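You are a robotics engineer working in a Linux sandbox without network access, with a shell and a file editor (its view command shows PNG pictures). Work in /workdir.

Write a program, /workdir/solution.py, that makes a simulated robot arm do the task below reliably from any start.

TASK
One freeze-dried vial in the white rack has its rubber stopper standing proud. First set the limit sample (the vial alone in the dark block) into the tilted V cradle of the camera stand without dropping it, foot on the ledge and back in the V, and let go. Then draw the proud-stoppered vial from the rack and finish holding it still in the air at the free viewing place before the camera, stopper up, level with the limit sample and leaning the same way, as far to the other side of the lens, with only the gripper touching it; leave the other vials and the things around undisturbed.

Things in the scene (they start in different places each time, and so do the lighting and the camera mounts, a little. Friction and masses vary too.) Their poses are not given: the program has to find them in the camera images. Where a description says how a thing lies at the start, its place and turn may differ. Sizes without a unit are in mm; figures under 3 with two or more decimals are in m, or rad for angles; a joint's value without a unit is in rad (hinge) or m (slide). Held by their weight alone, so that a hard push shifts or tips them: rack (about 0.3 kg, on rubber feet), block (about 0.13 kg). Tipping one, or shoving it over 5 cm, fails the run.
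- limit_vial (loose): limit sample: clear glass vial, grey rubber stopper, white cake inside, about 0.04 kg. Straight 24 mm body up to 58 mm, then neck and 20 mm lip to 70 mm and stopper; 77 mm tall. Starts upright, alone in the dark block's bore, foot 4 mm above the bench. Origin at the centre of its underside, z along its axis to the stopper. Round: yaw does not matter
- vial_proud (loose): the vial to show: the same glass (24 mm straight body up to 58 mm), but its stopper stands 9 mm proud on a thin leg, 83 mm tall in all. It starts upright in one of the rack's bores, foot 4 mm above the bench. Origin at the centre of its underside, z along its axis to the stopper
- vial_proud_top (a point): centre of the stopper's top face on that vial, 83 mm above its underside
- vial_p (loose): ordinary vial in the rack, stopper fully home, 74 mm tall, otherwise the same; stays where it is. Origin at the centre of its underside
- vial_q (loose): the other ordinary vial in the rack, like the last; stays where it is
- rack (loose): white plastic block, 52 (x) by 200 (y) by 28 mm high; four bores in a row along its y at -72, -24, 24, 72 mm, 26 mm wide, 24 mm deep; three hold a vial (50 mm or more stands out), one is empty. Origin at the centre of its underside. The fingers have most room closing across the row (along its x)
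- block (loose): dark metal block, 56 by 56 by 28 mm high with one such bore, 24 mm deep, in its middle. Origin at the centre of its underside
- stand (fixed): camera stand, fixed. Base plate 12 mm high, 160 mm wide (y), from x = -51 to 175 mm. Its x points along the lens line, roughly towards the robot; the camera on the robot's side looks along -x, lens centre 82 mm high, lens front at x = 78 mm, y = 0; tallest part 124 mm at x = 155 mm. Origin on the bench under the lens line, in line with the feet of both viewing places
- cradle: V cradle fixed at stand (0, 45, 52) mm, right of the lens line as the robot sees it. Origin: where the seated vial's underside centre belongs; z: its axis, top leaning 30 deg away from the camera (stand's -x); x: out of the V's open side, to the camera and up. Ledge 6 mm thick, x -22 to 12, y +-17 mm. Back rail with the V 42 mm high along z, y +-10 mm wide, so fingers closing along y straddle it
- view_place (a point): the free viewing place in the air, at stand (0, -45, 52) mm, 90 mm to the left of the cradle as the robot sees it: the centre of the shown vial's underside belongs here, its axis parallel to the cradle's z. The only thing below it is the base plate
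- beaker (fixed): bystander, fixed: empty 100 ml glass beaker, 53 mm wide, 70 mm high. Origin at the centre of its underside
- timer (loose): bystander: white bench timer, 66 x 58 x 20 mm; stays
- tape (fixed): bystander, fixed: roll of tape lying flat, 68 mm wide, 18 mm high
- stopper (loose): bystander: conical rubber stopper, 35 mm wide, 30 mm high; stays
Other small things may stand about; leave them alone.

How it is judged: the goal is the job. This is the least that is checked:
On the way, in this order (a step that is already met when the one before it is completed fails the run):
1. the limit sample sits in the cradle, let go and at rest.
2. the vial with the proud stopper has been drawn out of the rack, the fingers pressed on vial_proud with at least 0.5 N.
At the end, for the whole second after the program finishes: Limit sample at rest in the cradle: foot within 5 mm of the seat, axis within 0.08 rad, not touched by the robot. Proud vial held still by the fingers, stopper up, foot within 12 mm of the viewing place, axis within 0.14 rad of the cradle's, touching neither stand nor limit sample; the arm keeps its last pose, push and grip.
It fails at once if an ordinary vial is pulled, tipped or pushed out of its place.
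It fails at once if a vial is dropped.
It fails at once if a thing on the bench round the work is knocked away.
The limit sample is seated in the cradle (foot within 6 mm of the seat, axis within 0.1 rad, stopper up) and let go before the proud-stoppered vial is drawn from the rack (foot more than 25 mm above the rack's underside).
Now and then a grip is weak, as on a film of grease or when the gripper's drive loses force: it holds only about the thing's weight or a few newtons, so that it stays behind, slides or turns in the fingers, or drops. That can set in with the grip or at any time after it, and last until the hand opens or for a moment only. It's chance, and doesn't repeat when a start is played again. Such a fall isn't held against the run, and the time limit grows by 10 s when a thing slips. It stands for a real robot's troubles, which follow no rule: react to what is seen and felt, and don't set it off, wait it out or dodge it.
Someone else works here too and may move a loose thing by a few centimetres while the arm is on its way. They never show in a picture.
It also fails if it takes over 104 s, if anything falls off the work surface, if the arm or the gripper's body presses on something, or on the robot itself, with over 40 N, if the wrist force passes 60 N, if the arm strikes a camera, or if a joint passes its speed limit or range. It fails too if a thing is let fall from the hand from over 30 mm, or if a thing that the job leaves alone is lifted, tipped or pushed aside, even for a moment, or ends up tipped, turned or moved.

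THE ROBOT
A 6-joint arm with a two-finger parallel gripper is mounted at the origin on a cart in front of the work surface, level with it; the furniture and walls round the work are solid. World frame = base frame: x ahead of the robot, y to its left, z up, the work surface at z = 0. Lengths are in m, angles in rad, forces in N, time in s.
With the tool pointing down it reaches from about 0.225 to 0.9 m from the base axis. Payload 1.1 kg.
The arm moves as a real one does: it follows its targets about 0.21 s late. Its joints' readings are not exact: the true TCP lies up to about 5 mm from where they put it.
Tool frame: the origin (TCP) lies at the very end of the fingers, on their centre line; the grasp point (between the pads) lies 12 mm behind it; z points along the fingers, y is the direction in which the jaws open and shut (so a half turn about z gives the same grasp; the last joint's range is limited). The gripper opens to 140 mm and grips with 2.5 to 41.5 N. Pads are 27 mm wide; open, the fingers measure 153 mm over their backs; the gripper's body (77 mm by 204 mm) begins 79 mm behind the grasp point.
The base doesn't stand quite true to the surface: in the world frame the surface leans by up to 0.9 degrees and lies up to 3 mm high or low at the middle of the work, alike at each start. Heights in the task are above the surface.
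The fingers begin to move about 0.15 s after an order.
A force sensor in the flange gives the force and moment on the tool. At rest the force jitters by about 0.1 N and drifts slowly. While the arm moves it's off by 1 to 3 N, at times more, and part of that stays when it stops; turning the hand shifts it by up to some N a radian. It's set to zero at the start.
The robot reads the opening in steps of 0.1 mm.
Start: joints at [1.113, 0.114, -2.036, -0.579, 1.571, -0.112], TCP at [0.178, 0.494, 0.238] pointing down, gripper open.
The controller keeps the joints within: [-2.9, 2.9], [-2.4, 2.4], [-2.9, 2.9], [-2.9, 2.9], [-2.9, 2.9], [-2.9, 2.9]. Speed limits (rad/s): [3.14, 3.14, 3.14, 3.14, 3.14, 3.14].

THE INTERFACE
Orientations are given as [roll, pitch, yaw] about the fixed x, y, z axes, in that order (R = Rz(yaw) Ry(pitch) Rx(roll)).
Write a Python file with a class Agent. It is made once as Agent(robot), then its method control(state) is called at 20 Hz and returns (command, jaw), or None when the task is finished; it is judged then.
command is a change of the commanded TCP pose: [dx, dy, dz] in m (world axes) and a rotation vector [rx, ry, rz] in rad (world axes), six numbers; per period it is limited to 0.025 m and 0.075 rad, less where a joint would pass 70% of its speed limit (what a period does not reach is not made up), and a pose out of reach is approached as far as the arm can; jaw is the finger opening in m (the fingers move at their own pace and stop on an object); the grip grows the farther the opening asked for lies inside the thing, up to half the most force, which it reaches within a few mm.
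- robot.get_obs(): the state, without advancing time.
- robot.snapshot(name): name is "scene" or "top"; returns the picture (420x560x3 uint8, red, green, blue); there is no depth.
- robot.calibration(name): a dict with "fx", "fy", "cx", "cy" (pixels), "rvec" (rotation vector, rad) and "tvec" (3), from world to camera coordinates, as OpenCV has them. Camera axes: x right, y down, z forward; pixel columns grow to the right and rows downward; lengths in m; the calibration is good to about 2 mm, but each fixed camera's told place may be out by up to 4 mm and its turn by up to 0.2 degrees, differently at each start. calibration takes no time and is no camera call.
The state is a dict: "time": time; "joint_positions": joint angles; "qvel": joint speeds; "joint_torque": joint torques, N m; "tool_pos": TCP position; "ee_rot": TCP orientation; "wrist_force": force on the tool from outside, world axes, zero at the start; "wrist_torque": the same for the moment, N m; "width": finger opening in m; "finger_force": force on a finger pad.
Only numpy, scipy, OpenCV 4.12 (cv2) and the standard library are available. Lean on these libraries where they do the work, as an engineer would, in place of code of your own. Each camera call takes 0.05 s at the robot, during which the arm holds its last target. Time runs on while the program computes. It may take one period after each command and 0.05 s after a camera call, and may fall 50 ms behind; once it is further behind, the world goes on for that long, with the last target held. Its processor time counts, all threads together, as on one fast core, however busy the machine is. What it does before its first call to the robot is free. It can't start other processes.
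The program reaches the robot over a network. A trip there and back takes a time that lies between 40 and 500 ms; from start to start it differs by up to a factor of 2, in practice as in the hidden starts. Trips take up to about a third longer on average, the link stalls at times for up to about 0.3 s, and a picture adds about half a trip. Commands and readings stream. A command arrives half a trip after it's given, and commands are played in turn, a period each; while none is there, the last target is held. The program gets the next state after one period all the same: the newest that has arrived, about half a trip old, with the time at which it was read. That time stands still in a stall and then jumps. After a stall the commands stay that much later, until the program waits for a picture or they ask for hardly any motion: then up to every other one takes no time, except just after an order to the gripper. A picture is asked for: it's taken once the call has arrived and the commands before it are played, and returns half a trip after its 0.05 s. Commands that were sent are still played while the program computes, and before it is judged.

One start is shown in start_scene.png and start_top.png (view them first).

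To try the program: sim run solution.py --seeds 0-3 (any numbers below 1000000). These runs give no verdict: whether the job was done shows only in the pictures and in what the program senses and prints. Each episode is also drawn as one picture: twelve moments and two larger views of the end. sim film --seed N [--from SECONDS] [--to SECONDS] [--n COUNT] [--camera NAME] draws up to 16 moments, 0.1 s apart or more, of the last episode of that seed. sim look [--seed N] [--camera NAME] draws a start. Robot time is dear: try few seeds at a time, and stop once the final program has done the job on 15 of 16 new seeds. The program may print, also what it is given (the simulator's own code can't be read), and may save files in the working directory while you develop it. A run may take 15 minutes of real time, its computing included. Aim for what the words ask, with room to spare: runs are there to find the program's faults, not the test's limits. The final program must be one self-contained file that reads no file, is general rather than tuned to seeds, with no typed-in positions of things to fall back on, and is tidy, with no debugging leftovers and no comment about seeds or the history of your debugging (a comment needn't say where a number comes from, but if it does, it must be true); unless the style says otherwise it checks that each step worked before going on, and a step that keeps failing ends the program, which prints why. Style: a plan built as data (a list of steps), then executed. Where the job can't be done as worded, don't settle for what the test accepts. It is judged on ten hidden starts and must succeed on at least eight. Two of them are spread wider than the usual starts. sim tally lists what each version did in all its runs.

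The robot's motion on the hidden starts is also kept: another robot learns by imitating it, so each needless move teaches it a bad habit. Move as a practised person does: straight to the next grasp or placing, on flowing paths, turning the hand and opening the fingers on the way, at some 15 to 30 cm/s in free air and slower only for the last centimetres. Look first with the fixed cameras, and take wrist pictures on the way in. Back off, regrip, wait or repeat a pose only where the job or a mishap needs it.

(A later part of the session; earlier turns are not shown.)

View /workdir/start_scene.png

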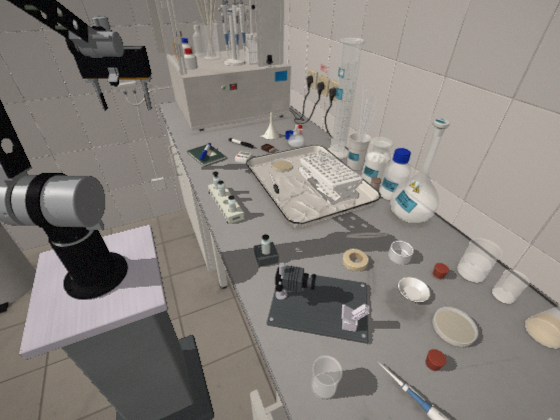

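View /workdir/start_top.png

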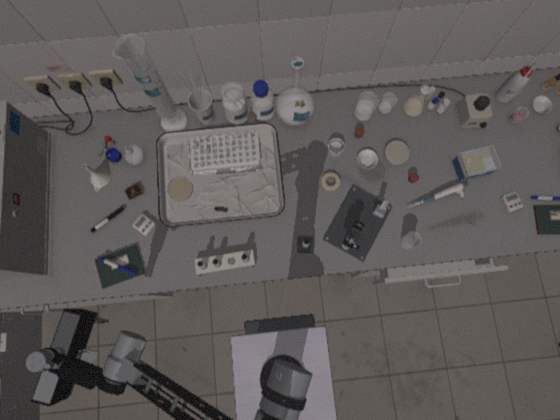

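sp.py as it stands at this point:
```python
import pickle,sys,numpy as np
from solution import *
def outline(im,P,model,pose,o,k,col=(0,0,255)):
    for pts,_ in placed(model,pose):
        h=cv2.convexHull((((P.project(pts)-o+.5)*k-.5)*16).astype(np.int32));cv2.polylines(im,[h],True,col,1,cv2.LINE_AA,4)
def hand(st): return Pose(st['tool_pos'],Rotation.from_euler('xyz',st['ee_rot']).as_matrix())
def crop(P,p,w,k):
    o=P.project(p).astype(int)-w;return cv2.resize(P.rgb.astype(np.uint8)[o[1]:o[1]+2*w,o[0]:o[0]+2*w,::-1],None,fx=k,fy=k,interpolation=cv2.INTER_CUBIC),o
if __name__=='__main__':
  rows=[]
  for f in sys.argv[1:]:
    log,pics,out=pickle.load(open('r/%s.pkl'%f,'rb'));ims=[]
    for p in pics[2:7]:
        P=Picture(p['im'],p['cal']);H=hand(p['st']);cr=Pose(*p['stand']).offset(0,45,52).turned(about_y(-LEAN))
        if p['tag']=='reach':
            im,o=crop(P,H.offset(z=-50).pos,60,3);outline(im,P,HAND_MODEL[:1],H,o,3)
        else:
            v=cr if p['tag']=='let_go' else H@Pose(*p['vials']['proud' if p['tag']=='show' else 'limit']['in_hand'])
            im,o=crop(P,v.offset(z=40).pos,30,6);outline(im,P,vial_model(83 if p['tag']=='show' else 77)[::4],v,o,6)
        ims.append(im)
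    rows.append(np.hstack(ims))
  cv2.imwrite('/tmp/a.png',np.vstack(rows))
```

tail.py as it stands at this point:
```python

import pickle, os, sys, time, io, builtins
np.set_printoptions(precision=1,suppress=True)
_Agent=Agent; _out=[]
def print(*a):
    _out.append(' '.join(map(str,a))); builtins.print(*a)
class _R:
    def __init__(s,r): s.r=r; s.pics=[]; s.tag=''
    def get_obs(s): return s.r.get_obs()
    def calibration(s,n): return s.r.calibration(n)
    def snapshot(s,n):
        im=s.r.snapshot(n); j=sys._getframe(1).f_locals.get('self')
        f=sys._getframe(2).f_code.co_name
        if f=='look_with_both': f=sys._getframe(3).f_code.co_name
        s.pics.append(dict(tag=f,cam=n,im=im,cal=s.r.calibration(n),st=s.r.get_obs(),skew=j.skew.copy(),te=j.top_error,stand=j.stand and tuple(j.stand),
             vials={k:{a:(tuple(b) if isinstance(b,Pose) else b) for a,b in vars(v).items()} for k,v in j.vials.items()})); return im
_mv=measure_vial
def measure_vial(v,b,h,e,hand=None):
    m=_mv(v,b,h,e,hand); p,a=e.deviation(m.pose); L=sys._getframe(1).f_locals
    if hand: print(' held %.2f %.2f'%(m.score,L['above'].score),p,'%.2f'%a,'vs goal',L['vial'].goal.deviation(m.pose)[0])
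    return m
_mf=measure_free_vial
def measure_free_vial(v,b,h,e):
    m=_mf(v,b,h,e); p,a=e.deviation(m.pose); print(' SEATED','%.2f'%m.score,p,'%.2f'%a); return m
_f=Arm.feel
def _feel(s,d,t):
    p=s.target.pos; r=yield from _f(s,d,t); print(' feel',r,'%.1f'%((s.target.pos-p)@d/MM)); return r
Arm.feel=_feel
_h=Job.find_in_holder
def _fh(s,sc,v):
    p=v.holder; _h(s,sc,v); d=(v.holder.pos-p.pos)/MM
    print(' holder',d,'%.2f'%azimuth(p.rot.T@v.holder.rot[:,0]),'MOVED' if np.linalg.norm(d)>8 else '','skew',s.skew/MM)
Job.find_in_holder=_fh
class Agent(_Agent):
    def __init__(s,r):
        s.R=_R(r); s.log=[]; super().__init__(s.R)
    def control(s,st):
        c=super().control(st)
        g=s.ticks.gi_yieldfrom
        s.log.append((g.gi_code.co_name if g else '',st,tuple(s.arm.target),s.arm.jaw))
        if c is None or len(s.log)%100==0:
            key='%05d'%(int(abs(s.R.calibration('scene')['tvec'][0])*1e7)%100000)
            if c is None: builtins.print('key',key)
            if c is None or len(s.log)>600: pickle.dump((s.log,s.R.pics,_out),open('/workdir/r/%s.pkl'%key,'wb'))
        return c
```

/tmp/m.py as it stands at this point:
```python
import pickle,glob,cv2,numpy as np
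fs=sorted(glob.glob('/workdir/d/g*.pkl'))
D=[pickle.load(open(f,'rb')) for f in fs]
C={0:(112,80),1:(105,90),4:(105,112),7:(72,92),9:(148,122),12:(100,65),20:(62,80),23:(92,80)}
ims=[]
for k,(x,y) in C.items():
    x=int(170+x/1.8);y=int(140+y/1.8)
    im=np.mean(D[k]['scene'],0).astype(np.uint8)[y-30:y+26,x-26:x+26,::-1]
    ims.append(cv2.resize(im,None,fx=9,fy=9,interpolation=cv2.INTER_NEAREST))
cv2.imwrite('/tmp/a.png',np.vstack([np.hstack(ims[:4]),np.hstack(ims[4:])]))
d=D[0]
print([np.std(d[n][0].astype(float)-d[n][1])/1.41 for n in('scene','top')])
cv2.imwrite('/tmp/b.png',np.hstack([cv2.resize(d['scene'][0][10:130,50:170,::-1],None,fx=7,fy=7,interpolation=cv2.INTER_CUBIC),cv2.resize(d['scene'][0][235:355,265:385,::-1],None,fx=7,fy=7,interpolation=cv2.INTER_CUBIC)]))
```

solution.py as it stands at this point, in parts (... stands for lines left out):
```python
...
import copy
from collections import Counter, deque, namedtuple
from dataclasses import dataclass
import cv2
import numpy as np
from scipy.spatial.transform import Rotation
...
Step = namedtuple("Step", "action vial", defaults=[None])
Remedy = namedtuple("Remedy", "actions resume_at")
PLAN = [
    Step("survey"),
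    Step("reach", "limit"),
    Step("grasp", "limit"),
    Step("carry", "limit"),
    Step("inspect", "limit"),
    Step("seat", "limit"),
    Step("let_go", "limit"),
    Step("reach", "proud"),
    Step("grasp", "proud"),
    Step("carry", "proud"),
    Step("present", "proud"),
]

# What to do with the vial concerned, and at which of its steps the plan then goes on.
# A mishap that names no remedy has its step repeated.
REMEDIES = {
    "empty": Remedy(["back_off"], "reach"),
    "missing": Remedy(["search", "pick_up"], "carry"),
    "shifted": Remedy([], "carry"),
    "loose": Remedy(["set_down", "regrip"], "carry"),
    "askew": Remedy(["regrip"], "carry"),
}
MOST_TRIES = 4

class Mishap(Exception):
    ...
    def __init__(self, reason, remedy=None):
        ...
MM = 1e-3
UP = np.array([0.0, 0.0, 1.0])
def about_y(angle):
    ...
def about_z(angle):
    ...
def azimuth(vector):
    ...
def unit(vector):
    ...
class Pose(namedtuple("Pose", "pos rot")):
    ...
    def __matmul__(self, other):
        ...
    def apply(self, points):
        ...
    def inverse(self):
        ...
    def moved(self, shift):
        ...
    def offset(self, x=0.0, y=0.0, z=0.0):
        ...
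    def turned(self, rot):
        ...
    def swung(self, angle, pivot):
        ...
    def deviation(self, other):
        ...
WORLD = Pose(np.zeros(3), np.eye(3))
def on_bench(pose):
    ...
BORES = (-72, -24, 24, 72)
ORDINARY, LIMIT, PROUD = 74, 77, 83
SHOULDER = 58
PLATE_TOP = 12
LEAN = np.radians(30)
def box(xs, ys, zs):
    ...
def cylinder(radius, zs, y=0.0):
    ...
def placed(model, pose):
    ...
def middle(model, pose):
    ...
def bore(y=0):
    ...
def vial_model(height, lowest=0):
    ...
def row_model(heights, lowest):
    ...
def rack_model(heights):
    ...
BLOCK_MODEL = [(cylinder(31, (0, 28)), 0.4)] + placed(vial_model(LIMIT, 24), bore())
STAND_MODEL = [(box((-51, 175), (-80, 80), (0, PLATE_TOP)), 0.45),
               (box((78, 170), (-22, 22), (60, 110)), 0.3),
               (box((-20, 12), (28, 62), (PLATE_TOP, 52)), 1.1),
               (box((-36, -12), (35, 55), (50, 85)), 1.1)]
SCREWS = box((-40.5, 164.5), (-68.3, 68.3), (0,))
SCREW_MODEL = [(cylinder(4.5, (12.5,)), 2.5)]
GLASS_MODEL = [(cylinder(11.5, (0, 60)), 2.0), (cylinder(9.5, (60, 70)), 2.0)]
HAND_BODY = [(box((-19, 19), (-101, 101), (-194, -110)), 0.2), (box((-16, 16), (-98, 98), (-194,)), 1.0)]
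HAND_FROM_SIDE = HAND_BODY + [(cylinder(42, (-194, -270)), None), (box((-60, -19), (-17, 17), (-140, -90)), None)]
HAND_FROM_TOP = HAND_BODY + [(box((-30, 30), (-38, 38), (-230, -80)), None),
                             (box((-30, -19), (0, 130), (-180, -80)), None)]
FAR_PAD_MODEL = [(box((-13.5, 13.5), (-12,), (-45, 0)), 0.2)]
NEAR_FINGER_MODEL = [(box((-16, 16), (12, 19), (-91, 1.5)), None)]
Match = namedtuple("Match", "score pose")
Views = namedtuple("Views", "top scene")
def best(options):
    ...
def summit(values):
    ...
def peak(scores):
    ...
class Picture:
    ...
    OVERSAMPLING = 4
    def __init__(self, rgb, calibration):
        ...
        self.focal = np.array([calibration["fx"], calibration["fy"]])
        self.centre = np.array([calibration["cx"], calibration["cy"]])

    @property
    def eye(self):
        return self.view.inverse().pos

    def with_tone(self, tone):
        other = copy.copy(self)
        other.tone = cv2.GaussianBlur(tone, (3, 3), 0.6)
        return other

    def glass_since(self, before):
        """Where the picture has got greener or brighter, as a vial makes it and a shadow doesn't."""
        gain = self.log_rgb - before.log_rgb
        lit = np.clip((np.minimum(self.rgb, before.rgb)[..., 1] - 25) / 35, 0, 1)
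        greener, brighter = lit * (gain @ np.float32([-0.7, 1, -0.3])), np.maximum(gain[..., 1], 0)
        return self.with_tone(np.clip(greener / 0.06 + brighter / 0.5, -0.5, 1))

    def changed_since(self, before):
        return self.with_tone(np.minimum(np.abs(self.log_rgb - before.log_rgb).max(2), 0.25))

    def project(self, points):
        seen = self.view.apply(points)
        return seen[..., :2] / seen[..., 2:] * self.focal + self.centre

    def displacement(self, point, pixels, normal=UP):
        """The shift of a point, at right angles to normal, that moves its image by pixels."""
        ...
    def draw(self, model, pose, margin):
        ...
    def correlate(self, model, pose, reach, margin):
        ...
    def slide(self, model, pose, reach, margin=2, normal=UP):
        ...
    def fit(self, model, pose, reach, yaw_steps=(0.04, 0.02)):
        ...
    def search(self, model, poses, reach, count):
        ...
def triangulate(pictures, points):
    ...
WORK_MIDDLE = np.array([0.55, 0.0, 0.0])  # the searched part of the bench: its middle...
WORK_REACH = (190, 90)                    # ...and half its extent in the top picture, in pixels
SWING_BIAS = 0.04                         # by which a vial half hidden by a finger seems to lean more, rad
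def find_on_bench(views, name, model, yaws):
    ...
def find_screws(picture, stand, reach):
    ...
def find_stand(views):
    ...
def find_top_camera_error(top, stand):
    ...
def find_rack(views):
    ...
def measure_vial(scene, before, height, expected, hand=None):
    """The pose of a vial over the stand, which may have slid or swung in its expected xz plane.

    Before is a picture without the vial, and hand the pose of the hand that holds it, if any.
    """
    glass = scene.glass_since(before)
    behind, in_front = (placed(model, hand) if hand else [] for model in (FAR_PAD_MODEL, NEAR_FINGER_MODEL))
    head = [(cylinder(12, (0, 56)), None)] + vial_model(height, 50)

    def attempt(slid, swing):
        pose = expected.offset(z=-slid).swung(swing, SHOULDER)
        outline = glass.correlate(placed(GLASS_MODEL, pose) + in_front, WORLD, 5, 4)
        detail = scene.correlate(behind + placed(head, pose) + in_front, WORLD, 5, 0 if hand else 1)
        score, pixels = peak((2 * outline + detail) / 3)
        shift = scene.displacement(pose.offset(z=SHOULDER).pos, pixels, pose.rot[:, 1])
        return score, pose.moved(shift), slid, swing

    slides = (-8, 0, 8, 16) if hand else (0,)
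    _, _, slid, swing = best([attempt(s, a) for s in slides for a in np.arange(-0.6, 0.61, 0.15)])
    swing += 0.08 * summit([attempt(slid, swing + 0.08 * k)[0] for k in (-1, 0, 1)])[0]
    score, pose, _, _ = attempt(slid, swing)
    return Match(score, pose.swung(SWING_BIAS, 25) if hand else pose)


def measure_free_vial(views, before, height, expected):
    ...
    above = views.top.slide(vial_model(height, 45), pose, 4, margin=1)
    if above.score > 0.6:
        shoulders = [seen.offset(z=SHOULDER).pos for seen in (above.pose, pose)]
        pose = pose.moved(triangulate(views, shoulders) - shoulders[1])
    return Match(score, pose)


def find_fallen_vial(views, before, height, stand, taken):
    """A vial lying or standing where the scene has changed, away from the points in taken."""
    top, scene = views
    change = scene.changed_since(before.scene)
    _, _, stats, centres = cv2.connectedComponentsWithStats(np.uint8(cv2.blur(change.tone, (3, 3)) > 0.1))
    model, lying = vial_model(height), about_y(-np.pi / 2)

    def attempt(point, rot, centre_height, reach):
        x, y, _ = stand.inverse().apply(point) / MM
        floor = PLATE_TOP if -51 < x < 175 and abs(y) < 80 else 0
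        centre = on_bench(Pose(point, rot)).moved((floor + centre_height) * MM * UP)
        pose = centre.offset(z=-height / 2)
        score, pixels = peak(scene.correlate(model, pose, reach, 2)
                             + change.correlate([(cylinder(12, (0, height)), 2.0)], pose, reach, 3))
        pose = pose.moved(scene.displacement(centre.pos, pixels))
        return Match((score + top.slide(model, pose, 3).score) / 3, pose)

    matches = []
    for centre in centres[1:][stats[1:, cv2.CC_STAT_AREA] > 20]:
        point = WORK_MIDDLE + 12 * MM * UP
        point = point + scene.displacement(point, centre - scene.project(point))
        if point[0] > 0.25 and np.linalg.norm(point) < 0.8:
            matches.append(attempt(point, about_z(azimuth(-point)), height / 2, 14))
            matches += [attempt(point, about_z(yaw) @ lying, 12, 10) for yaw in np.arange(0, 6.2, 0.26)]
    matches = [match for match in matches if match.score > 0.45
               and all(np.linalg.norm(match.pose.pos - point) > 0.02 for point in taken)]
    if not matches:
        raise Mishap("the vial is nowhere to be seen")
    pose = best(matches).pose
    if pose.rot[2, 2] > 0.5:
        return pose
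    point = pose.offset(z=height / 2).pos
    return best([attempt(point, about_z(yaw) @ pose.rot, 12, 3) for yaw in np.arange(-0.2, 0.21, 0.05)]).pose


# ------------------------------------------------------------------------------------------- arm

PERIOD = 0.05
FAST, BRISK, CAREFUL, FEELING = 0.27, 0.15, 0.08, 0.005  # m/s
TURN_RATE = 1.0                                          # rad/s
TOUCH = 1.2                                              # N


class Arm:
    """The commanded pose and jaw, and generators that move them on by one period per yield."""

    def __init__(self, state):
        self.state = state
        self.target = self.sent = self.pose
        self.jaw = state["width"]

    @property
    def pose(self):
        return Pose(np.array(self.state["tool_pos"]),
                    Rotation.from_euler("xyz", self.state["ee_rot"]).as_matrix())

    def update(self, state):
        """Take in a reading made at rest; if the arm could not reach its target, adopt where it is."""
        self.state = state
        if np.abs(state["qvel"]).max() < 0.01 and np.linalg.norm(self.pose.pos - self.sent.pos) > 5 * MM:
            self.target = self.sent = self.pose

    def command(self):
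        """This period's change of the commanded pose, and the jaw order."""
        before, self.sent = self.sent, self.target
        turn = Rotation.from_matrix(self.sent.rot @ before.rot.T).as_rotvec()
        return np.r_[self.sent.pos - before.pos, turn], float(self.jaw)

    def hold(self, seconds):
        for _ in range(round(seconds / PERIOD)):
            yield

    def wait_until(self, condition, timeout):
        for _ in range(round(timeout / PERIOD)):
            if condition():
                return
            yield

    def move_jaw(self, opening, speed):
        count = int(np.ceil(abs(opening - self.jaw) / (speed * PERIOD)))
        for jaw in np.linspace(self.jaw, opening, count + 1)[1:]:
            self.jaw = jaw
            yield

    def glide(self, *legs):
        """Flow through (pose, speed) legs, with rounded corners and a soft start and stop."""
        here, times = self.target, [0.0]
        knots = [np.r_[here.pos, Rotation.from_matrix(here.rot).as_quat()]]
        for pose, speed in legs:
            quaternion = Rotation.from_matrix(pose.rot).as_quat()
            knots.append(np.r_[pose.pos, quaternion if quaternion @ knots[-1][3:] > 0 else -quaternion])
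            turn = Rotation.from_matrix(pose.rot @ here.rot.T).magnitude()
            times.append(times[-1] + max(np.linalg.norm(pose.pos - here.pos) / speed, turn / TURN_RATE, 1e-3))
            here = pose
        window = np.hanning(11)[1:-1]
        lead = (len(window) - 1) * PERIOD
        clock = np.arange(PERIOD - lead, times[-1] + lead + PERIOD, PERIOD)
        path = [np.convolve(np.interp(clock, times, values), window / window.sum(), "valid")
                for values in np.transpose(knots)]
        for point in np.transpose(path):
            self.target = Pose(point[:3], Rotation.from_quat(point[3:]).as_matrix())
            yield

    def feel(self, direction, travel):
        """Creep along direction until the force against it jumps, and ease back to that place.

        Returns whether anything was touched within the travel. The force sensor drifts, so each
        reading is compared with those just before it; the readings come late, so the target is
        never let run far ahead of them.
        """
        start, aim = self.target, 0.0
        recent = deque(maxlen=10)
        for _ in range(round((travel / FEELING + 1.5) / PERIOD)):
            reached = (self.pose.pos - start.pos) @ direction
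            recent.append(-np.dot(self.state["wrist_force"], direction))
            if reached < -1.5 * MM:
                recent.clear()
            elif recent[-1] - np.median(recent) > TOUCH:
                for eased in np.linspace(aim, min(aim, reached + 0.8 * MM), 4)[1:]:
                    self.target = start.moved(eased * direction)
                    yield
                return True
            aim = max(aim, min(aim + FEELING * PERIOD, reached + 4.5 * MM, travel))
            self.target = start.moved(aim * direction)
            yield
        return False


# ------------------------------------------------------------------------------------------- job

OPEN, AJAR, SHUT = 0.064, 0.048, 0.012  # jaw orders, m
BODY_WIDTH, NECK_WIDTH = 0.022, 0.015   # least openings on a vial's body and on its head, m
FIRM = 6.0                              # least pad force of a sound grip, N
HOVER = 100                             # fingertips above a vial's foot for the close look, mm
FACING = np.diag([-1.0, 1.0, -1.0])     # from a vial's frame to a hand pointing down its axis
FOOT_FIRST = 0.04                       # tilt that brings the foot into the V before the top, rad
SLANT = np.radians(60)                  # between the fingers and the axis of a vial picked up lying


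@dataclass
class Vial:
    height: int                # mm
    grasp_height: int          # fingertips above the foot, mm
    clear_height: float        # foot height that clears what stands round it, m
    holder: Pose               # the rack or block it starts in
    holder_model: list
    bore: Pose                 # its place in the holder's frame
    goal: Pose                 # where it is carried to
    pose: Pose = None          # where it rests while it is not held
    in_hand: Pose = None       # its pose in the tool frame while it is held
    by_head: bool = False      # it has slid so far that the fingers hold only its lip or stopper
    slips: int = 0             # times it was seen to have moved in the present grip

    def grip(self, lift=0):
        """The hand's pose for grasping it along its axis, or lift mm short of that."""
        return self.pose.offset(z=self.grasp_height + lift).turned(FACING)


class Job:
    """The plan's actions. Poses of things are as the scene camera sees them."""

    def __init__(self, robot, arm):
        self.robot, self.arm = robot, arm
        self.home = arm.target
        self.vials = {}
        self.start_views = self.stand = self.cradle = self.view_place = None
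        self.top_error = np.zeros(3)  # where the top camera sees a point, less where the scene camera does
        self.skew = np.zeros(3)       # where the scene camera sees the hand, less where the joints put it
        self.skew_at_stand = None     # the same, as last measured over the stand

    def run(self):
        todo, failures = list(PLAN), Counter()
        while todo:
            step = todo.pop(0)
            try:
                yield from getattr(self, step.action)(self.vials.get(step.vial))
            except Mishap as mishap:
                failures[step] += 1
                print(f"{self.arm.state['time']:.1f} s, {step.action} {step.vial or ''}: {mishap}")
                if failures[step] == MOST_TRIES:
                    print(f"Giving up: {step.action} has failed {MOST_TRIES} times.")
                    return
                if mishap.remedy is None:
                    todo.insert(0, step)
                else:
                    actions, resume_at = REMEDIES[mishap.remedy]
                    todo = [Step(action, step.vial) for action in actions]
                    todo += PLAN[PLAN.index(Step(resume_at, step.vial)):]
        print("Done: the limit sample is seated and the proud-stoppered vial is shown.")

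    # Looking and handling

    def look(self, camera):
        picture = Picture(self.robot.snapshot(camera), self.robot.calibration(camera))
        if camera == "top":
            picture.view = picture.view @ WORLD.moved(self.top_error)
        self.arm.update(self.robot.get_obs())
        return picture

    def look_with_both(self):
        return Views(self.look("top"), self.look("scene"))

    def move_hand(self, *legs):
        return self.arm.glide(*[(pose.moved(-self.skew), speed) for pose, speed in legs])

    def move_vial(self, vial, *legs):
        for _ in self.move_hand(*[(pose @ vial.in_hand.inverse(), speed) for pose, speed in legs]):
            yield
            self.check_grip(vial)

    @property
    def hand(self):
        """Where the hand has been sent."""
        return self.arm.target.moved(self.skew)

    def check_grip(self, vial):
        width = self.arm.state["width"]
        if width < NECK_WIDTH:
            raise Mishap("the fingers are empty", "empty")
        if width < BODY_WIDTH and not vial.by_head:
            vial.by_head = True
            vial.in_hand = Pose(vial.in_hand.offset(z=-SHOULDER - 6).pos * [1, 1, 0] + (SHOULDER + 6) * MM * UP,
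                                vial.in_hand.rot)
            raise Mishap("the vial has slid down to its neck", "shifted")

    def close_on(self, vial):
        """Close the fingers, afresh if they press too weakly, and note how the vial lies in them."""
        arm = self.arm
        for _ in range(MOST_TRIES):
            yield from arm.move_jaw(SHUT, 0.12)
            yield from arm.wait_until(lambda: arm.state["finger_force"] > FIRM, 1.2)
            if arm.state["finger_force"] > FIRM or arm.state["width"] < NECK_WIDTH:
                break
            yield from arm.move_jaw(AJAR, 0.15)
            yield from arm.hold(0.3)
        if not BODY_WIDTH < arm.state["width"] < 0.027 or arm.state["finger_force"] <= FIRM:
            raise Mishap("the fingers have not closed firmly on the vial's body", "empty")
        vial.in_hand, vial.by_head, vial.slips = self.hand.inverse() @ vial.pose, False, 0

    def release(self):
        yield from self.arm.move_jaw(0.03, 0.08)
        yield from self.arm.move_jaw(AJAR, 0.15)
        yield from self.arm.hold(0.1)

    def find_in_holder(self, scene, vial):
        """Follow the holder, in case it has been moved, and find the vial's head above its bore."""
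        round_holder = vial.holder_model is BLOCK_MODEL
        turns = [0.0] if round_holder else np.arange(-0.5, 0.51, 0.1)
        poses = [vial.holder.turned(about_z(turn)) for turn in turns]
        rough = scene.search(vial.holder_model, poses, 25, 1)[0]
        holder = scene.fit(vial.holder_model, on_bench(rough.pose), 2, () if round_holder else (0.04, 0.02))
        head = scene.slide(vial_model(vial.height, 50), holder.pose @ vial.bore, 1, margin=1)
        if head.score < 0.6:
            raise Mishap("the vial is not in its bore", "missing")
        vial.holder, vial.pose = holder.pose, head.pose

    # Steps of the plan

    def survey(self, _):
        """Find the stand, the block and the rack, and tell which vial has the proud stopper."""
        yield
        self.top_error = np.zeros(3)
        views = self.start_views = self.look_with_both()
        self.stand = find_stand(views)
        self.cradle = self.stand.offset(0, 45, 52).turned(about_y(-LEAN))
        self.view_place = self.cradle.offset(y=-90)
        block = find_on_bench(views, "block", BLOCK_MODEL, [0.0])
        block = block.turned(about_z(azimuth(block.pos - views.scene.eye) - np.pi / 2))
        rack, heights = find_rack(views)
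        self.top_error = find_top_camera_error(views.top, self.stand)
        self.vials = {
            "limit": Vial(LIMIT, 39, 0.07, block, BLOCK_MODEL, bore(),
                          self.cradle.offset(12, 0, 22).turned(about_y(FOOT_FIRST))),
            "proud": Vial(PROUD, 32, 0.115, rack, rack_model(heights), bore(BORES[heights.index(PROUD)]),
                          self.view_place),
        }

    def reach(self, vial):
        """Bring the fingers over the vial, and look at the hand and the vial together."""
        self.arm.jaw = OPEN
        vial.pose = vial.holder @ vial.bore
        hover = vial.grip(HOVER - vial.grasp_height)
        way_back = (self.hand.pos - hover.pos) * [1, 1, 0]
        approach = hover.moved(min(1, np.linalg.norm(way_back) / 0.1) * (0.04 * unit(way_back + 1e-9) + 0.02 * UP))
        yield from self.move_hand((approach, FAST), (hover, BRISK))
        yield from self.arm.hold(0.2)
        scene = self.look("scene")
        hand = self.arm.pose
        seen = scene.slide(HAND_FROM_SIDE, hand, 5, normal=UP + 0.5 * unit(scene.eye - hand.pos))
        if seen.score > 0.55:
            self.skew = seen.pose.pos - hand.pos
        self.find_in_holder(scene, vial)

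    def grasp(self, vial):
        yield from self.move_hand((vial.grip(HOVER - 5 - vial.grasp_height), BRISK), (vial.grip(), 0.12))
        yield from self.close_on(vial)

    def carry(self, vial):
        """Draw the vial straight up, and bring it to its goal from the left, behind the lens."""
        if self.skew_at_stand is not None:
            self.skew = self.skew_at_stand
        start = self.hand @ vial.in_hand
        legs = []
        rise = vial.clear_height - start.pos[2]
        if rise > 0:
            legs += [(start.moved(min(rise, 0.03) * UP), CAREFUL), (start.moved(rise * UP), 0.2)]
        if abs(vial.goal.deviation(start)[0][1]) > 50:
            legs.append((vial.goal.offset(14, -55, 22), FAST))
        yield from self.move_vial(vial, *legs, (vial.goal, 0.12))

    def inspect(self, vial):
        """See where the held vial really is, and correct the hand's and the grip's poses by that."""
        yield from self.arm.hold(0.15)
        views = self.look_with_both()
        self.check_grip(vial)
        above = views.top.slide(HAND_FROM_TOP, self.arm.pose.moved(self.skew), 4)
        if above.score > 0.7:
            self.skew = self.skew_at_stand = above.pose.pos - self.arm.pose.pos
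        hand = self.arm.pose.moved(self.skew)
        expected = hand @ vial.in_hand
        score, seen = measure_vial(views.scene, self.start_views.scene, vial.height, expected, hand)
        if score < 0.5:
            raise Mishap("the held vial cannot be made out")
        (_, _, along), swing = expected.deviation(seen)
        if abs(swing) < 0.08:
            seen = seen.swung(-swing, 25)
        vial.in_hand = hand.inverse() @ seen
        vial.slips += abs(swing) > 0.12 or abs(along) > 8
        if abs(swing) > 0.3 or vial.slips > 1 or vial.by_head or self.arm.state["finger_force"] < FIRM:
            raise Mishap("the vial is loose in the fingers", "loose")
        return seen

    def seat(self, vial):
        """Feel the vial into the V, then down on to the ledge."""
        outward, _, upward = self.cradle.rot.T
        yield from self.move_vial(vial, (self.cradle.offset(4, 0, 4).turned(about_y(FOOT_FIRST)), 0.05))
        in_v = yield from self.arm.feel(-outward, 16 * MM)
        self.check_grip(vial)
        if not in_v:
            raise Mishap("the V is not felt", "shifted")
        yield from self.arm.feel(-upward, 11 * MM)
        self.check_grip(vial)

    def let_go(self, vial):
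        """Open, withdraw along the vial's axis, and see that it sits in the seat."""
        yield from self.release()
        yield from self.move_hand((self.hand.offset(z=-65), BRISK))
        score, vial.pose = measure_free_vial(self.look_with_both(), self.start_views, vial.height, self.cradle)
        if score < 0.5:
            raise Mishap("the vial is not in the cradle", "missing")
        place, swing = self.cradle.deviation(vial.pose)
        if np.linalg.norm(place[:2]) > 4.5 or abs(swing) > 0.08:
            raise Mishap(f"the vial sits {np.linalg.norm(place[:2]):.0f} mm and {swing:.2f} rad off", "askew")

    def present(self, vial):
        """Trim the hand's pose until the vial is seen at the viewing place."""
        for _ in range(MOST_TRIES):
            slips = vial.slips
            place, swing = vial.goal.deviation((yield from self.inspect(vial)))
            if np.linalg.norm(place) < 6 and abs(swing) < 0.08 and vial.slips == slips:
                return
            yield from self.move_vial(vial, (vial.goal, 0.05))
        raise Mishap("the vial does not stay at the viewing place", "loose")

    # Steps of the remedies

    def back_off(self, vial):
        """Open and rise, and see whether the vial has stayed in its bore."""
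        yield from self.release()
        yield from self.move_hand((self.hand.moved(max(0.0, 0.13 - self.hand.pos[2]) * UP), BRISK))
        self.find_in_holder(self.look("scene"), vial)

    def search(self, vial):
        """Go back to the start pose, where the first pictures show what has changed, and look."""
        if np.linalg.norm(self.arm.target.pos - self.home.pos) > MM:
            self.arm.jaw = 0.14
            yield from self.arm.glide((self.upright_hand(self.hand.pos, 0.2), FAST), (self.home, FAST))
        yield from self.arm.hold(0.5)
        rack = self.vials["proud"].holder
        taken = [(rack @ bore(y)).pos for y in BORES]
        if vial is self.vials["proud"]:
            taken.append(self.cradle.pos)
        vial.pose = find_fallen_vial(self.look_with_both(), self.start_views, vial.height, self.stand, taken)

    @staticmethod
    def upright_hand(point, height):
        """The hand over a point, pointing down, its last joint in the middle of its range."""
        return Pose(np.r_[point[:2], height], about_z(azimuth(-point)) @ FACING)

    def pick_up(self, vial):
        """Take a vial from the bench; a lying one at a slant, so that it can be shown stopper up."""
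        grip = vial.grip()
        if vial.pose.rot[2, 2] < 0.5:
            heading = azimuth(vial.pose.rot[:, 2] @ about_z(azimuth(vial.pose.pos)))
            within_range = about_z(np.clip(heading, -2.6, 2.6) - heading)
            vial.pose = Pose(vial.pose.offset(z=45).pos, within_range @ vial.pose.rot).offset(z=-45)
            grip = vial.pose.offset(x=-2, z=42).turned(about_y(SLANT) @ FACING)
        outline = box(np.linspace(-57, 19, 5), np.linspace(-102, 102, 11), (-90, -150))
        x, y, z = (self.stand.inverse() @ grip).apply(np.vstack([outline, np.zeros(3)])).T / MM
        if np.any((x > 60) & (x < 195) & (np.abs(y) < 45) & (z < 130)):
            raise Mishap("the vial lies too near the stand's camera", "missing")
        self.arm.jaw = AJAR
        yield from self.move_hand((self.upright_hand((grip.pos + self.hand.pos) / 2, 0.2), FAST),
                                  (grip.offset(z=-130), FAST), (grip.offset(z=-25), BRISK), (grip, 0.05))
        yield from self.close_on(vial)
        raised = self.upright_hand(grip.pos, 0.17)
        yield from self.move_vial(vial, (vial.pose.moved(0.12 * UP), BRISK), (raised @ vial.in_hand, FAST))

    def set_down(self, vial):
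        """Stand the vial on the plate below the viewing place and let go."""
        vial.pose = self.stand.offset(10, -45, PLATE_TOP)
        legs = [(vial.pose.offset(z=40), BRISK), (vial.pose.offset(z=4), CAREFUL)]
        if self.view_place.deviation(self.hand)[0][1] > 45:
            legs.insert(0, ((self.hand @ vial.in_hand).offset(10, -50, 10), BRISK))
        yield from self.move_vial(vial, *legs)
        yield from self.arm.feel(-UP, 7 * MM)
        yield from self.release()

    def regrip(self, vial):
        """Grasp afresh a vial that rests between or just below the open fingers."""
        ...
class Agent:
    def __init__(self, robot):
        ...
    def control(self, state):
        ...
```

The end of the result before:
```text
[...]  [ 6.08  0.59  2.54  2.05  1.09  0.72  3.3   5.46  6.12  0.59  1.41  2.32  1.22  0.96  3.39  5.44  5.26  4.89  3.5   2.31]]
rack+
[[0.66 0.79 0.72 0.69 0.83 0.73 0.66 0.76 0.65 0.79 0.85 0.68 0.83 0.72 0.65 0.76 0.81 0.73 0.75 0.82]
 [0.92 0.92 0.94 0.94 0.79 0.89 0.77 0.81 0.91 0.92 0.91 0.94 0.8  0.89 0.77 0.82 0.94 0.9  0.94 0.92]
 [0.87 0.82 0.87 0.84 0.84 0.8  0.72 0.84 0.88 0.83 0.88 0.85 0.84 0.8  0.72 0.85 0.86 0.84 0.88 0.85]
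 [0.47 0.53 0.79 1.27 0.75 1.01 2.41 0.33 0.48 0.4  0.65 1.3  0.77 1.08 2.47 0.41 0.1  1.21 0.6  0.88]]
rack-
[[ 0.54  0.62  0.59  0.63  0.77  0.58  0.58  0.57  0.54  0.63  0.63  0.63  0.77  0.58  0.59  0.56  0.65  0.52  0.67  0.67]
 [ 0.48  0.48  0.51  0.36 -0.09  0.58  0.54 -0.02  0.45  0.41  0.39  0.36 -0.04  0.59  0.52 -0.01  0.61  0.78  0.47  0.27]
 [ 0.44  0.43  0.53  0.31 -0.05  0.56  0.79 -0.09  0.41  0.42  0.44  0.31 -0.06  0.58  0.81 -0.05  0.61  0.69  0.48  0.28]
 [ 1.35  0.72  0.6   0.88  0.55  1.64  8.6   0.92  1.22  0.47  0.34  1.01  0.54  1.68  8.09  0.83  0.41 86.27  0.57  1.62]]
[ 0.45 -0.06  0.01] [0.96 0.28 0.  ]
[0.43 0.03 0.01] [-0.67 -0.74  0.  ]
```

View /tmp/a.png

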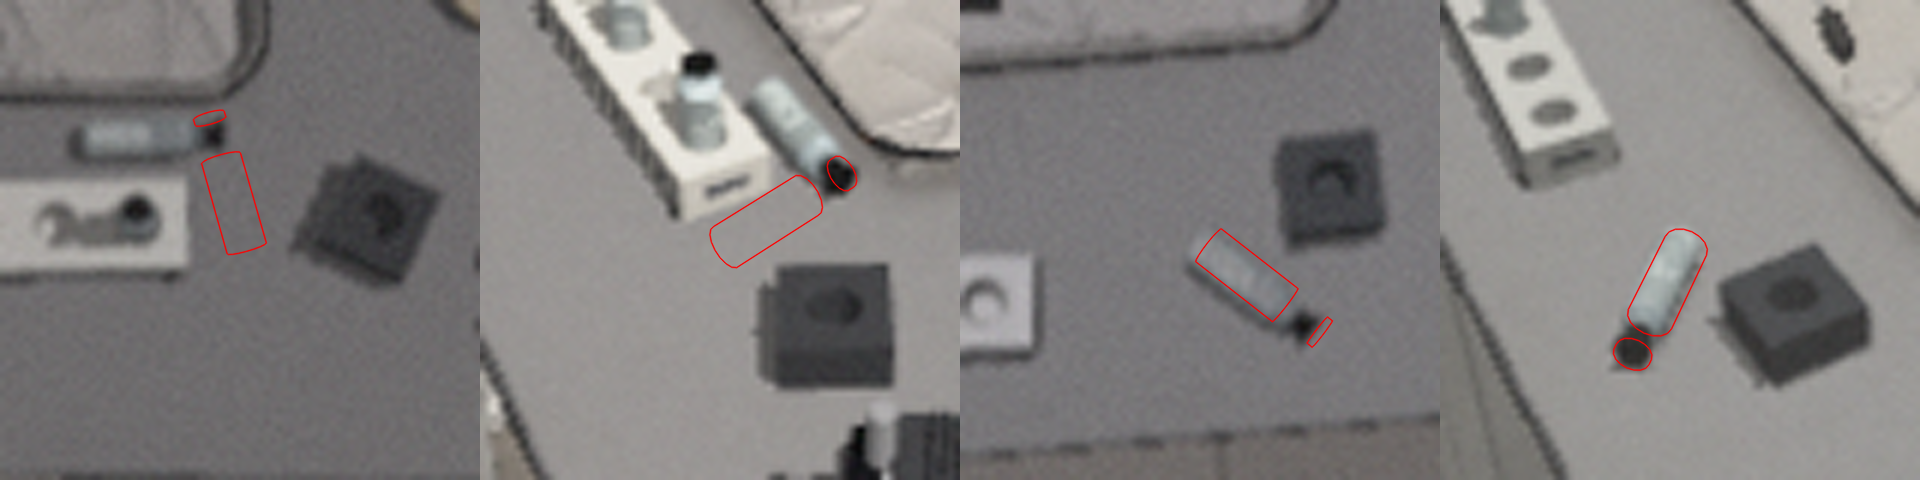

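```bash
cd /workdir; python3 - <<'E'
s=open('solution.py').read()
def rep(a,b):
    global s
    assert s.count(a)==1,a
    s=s.replace(a,b)
a=s.index('    def changed_since');b=s.index('    def project')
s=s[:a]+s[b:]
a=s.index('    def with_tone');b=s.index('    def glass_since')
s=s[:a]+s[b:]
rep('''        return self.with_tone(np.clip(greener / 0.06 + brighter / 0.5, -0.5, 1))
''','''        glass = copy.copy(self)
        glass.tone = cv2.GaussianBlur(np.clip(greener / 0.06 + brighter / 0.5, -0.5, 1), (3, 3), 0.6)
        return glass
''')
a=s.index('def find_fallen_vial');b=s.index('# ------',a)
s=s[:a]+'''def find_fallen_vial(views, before, height, stand, taken):
    """A vial lying or standing where the scene has changed, away from the points in taken."""
    top, scene = views
    glass = scene.glass_since(before.scene)
    model = [(GLASS_MODEL[0][0], 1.2)] + vial_model(height)[1:]

    def attempt(point, rot, reach):
        x, y, _ = stand.inverse().apply(point) / MM
        floor = PLATE_TOP if -51 < x < 175 and abs(y) < 80 else 0
        centre = on_bench(Pose(point, rot)).moved((floor + max(12, rot[2, 2] * height / 2)) * MM * UP)
        pose = centre.offset(z=-height / 2)
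        score, pixels = peak(scene.correlate(model, pose, reach, 2) + glass.correlate(GLASS_MODEL, pose, reach, 3))
        pose = pose.moved(scene.displacement(centre.pos, pixels))
        return Match((score + top.slide(model, pose, 3).score) / 3, pose)

    _, _, stats, centres = cv2.connectedComponentsWithStats(np.uint8(cv2.blur(glass.tone, (5, 5)) > 0.4))
    origin, matches = WORK_MIDDLE + 12 * MM * UP, []
    for centre in centres[1:][stats[1:, cv2.CC_STAT_AREA] > 15]:
        point = origin + scene.displacement(origin, centre - scene.project(origin))
        if point[0] > 0.3 and np.linalg.norm(point) < 0.85:
            turns = [about_z(yaw) @ about_y(-np.pi / 2) for yaw in np.arange(0, 6.2, 0.26)]
            matches += [attempt(point, rot, 12) for rot in turns + [about_z(azimuth(-point))]]
    matches = [match for match in matches if match.score > 0.55
               and all(np.linalg.norm(match.pose.pos - point) > 0.02 for point in taken)]
    if not matches:
        raise Mishap("the vial is nowhere to be seen")
    pose = best(matches).pose
    if pose.rot[2, 2] > 0.5:
        return pose
    point = pose.offset(z=height / 2).pos
    return best([attempt(point, about_z(yaw) @ pose.rot, 3) for yaw in np.arange(-0.2, 0.21, 0.05)]).pose


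'''+s[b:]
# in-hand refinement
rep('''    _, _, slid, swing = best([attempt(s, a) for s in slides for a in np.arange(-0.6, 0.61, 0.15)])
''','''    _, pose, swing = best([attempt(s, a) for s in slides for a in np.arange(-0.6, 0.61, 0.15)])
    slid = SHOULDER - expected.deviation(pose.offset(z=SHOULDER))[0][2]
''')
rep('return score, pose.moved(shift), slid, swing','return score, pose.moved(shift), swing')
rep('score, pose, _, _ = attempt','score, pose, _ = attempt')
rep('(-8, 0, 8, 16)','(-8, 0, 8, 16, 24)')
rep('''        if abs(swing) > 0.3 or vial.slips > 1 or vial.by_head or self.arm.state["finger_force"] < FIRM:
''','''        by_tips = hand.deviation(seen.offset(z=SHOULDER))[0][2] > -8
        if by_tips or abs(swing) > 0.3 or vial.slips > 1 or self.arm.state["finger_force"] < FIRM:
''')
# holder
a=s.index('    def find_in_holder');b=s.index('    # Steps of the plan')
s=s[:a]+'''    @staticmethod
    def find_in_holder(scene, vial):
        """Follow the holder, in case it has been moved; whether the vial's head shows above its bore."""
        is_round = vial.holder_model is BLOCK_MODEL
        poses = [vial.holder.turned(about_z(turn)) for turn in ([0.0] if is_round else np.arange(-0.5, 0.51, 0.1))]
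        rough = scene.search(vial.holder_model, poses, 25, 1)[0]
        holder = scene.fit(vial.holder_model, on_bench(rough.pose), 2, () if is_round else (0.04, 0.02))
        head = scene.slide(vial_model(vial.height, 50), holder.pose @ vial.bore, 1, margin=1)
        moved = np.linalg.norm(holder.pose.pos - vial.holder.pos) > 10 * MM
        if head.score < 0.66 or moved and holder.score < 0.6:
            return False
        vial.holder, vial.pose = holder.pose, head.pose
        return True

'''+s[b:]
rep('''        self.find_in_holder(scene, vial)
''','''        if not self.find_in_holder(scene, vial):
            raise Mishap("the vial is not seen in its bore", "missing")
''')
rep('''        yield from self.move_hand((self.hand.moved(max(0.0, 0.13 - self.hand.pos[2]) * UP), BRISK))
        self.find_in_holder(self.look("scene"), vial)
''','''        yield from self.move_hand((self.hand.moved(max(0.0, 0.13 - self.hand.pos[2]) * UP), BRISK))
        yield from self.arm.hold(0.2)
        if not self.find_in_holder(self.look("scene"), vial):
            raise Mishap("the vial is not seen in its bore", "missing")
''')
rep('''    "missing": Remedy''','''    "unmoved": Remedy([], "reach"),
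    "missing": Remedy''')
a=s.index('        yield from self.arm.hold(0.5)\n');b=s.index('    def set_down')
s=s[:a]+'''        yield from self.arm.hold(0.5)
        views = self.look_with_both()
        if self.find_in_holder(views.scene, vial):
            raise Mishap("the vial is in its bore after all", "unmoved")
        limit, proud = self.vials["limit"], self.vials["proud"]
        taken = [(proud.holder @ bore(y)).pos for y in BORES] + ([limit.pose.pos] if vial is proud else [])
        vial.pose = find_fallen_vial(views, self.start_views, vial.height, self.stand, taken)

    def has_room(self, hand):
        """Whether the hand is within reach there, and clear of the stand and the rack's vials."""
        fingers = box((-14, 14), (-32, 32), (0, -30, -60))
        outline = np.vstack([fingers, box(np.linspace(-50, 19, 4), np.linspace(-102, 102, 11), (-100, -150))])
        rack = self.vials["proud"].holder
        obstacles = [(self.stand, box((70, 185), (-35, 35), (0, 130))),
                     (self.stand, box((-55, 15), (25, 65), (0, 128))),
                     (rack, box((-26, 26), (-100, 100), (0, 30))),
                     (rack, box((-16, 16), (-88, 88), (0, 84)))]
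        for frame, corners in obstacles:
            points = (frame.inverse() @ hand).apply(outline)
            if np.any(np.all((points > corners.min(0)) & (points < corners.max(0)), axis=1)):
                return False
        return 0.27 < np.linalg.norm(hand.offset(z=-250).pos[:2]) < 0.87

    def pick_up(self, vial):
        """Take a vial from the bench; a lying one at a slant, so that it can be shown stopper up."""
        grips = [vial.grip()]
        if vial.pose.rot[2, 2] < 0.5:
            heading = azimuth(vial.pose.rot[:, 2] @ about_z(azimuth(vial.pose.pos)))
            within_range = about_z(np.clip(heading, -2.6, 2.6) - heading)
            vial.pose = Pose(vial.pose.offset(z=45).pos, within_range @ vial.pose.rot).offset(z=-45)
            grips = [vial.pose.offset(x=3.5 - 12 + 13.5 * np.cos(slant), z=40).turned(about_y(slant) @ FACING)
                     for slant in SLANTS]
        grip = next(filter(self.has_room, grips), None)
        if grip is None:
            raise Mishap("the hand has no room where the vial lies", "missing")
        self.arm.jaw = AJAR
        yield from self.move_hand((hand_over((grip.pos + self.hand.pos) / 2, 0.2), FAST),
                                  (grip.moved(0.14 * UP), FAST), (grip.moved(0.025 * UP), BRISK), (grip, 0.05))
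        yield from self.close_on(vial)
        raised = hand_over(grip.pos, 0.19) @ vial.in_hand
        yield from self.move_vial(vial, (vial.pose.moved(0.14 * UP), BRISK), (raised, FAST))

'''+s[b:]
rep('self.upright_hand(self.hand.pos, 0.2)','hand_over(self.hand.pos, 0.2)')
rep('''SLANT = np.radians(60)                  # between the fingers and the axis of a vial picked up lying
''','''SLANTS = np.radians([55, 65, 75])       # between the fingers and the axis of a vial picked up lying


def hand_over(point, height):
    """The hand over a point, pointing down, its last joint in the middle of its range."""
    return Pose(np.r_[point[:2], height], about_z(azimuth(-point)) @ FACING)
''')
open('solution.py','w').write(s)
s=open('tail.py').read()
a=s.index('def _fh');b=s.index('class Agent')
s=s[:a]+'''def _fh(s,sc,v):
    p=v.holder; r=_h(sc,v); d=(v.holder.pos-p.pos)/MM
    if np.linalg.norm(d)>4: print(' holder MOVED',d,'%.2f'%azimuth(p.rot.T@v.holder.rot[:,0]))
    return r
Job.find_in_holder=_fh
'''+s[b:]
s=s.replace('len(s.log)>600','len(s.log)>300')
open('tail.py','w').write(s)
E
cat > t19.py <<'E'
from sp import *
import glob,time
ims=[]
for f in sys.argv[1:]:
    log,pics,out=pickle.load(open(f'r/{f}.pkl','rb'));s=[p for p in pics if p['tag']=='search'][:2]
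    B=Views(*[Picture(p['im'],p['cal']) for p in pics[:2]]);V=Views(*[Picture(p['im'],p['cal']) for p in s]);S=Pose(*s[0]['stand'])
    t=time.time();pose=find_fallen_vial(V,B,83,S,[S.offset(0,45,52).pos]);print(pose.pos,time.time()-t)
    for P in V:
        im,o=crop(P,pose.pos,40,6);outline(im,P,vial_model(83)[::4],pose,o,6);ims.append(im)
cv2.imwrite('/tmp/a.png',np.vstack([np.hstack(ims[i:i+4]) for i in range(0,len(ims)-3,4)]))
E
python3 t19.py 45091 15196
```

View /tmp/a.png

```text
[0.52019468 0.04134536 0.01099828] 0.3832724094390869
[0.42445074 0.03293861 0.01100266] 0.37889599800109863
```

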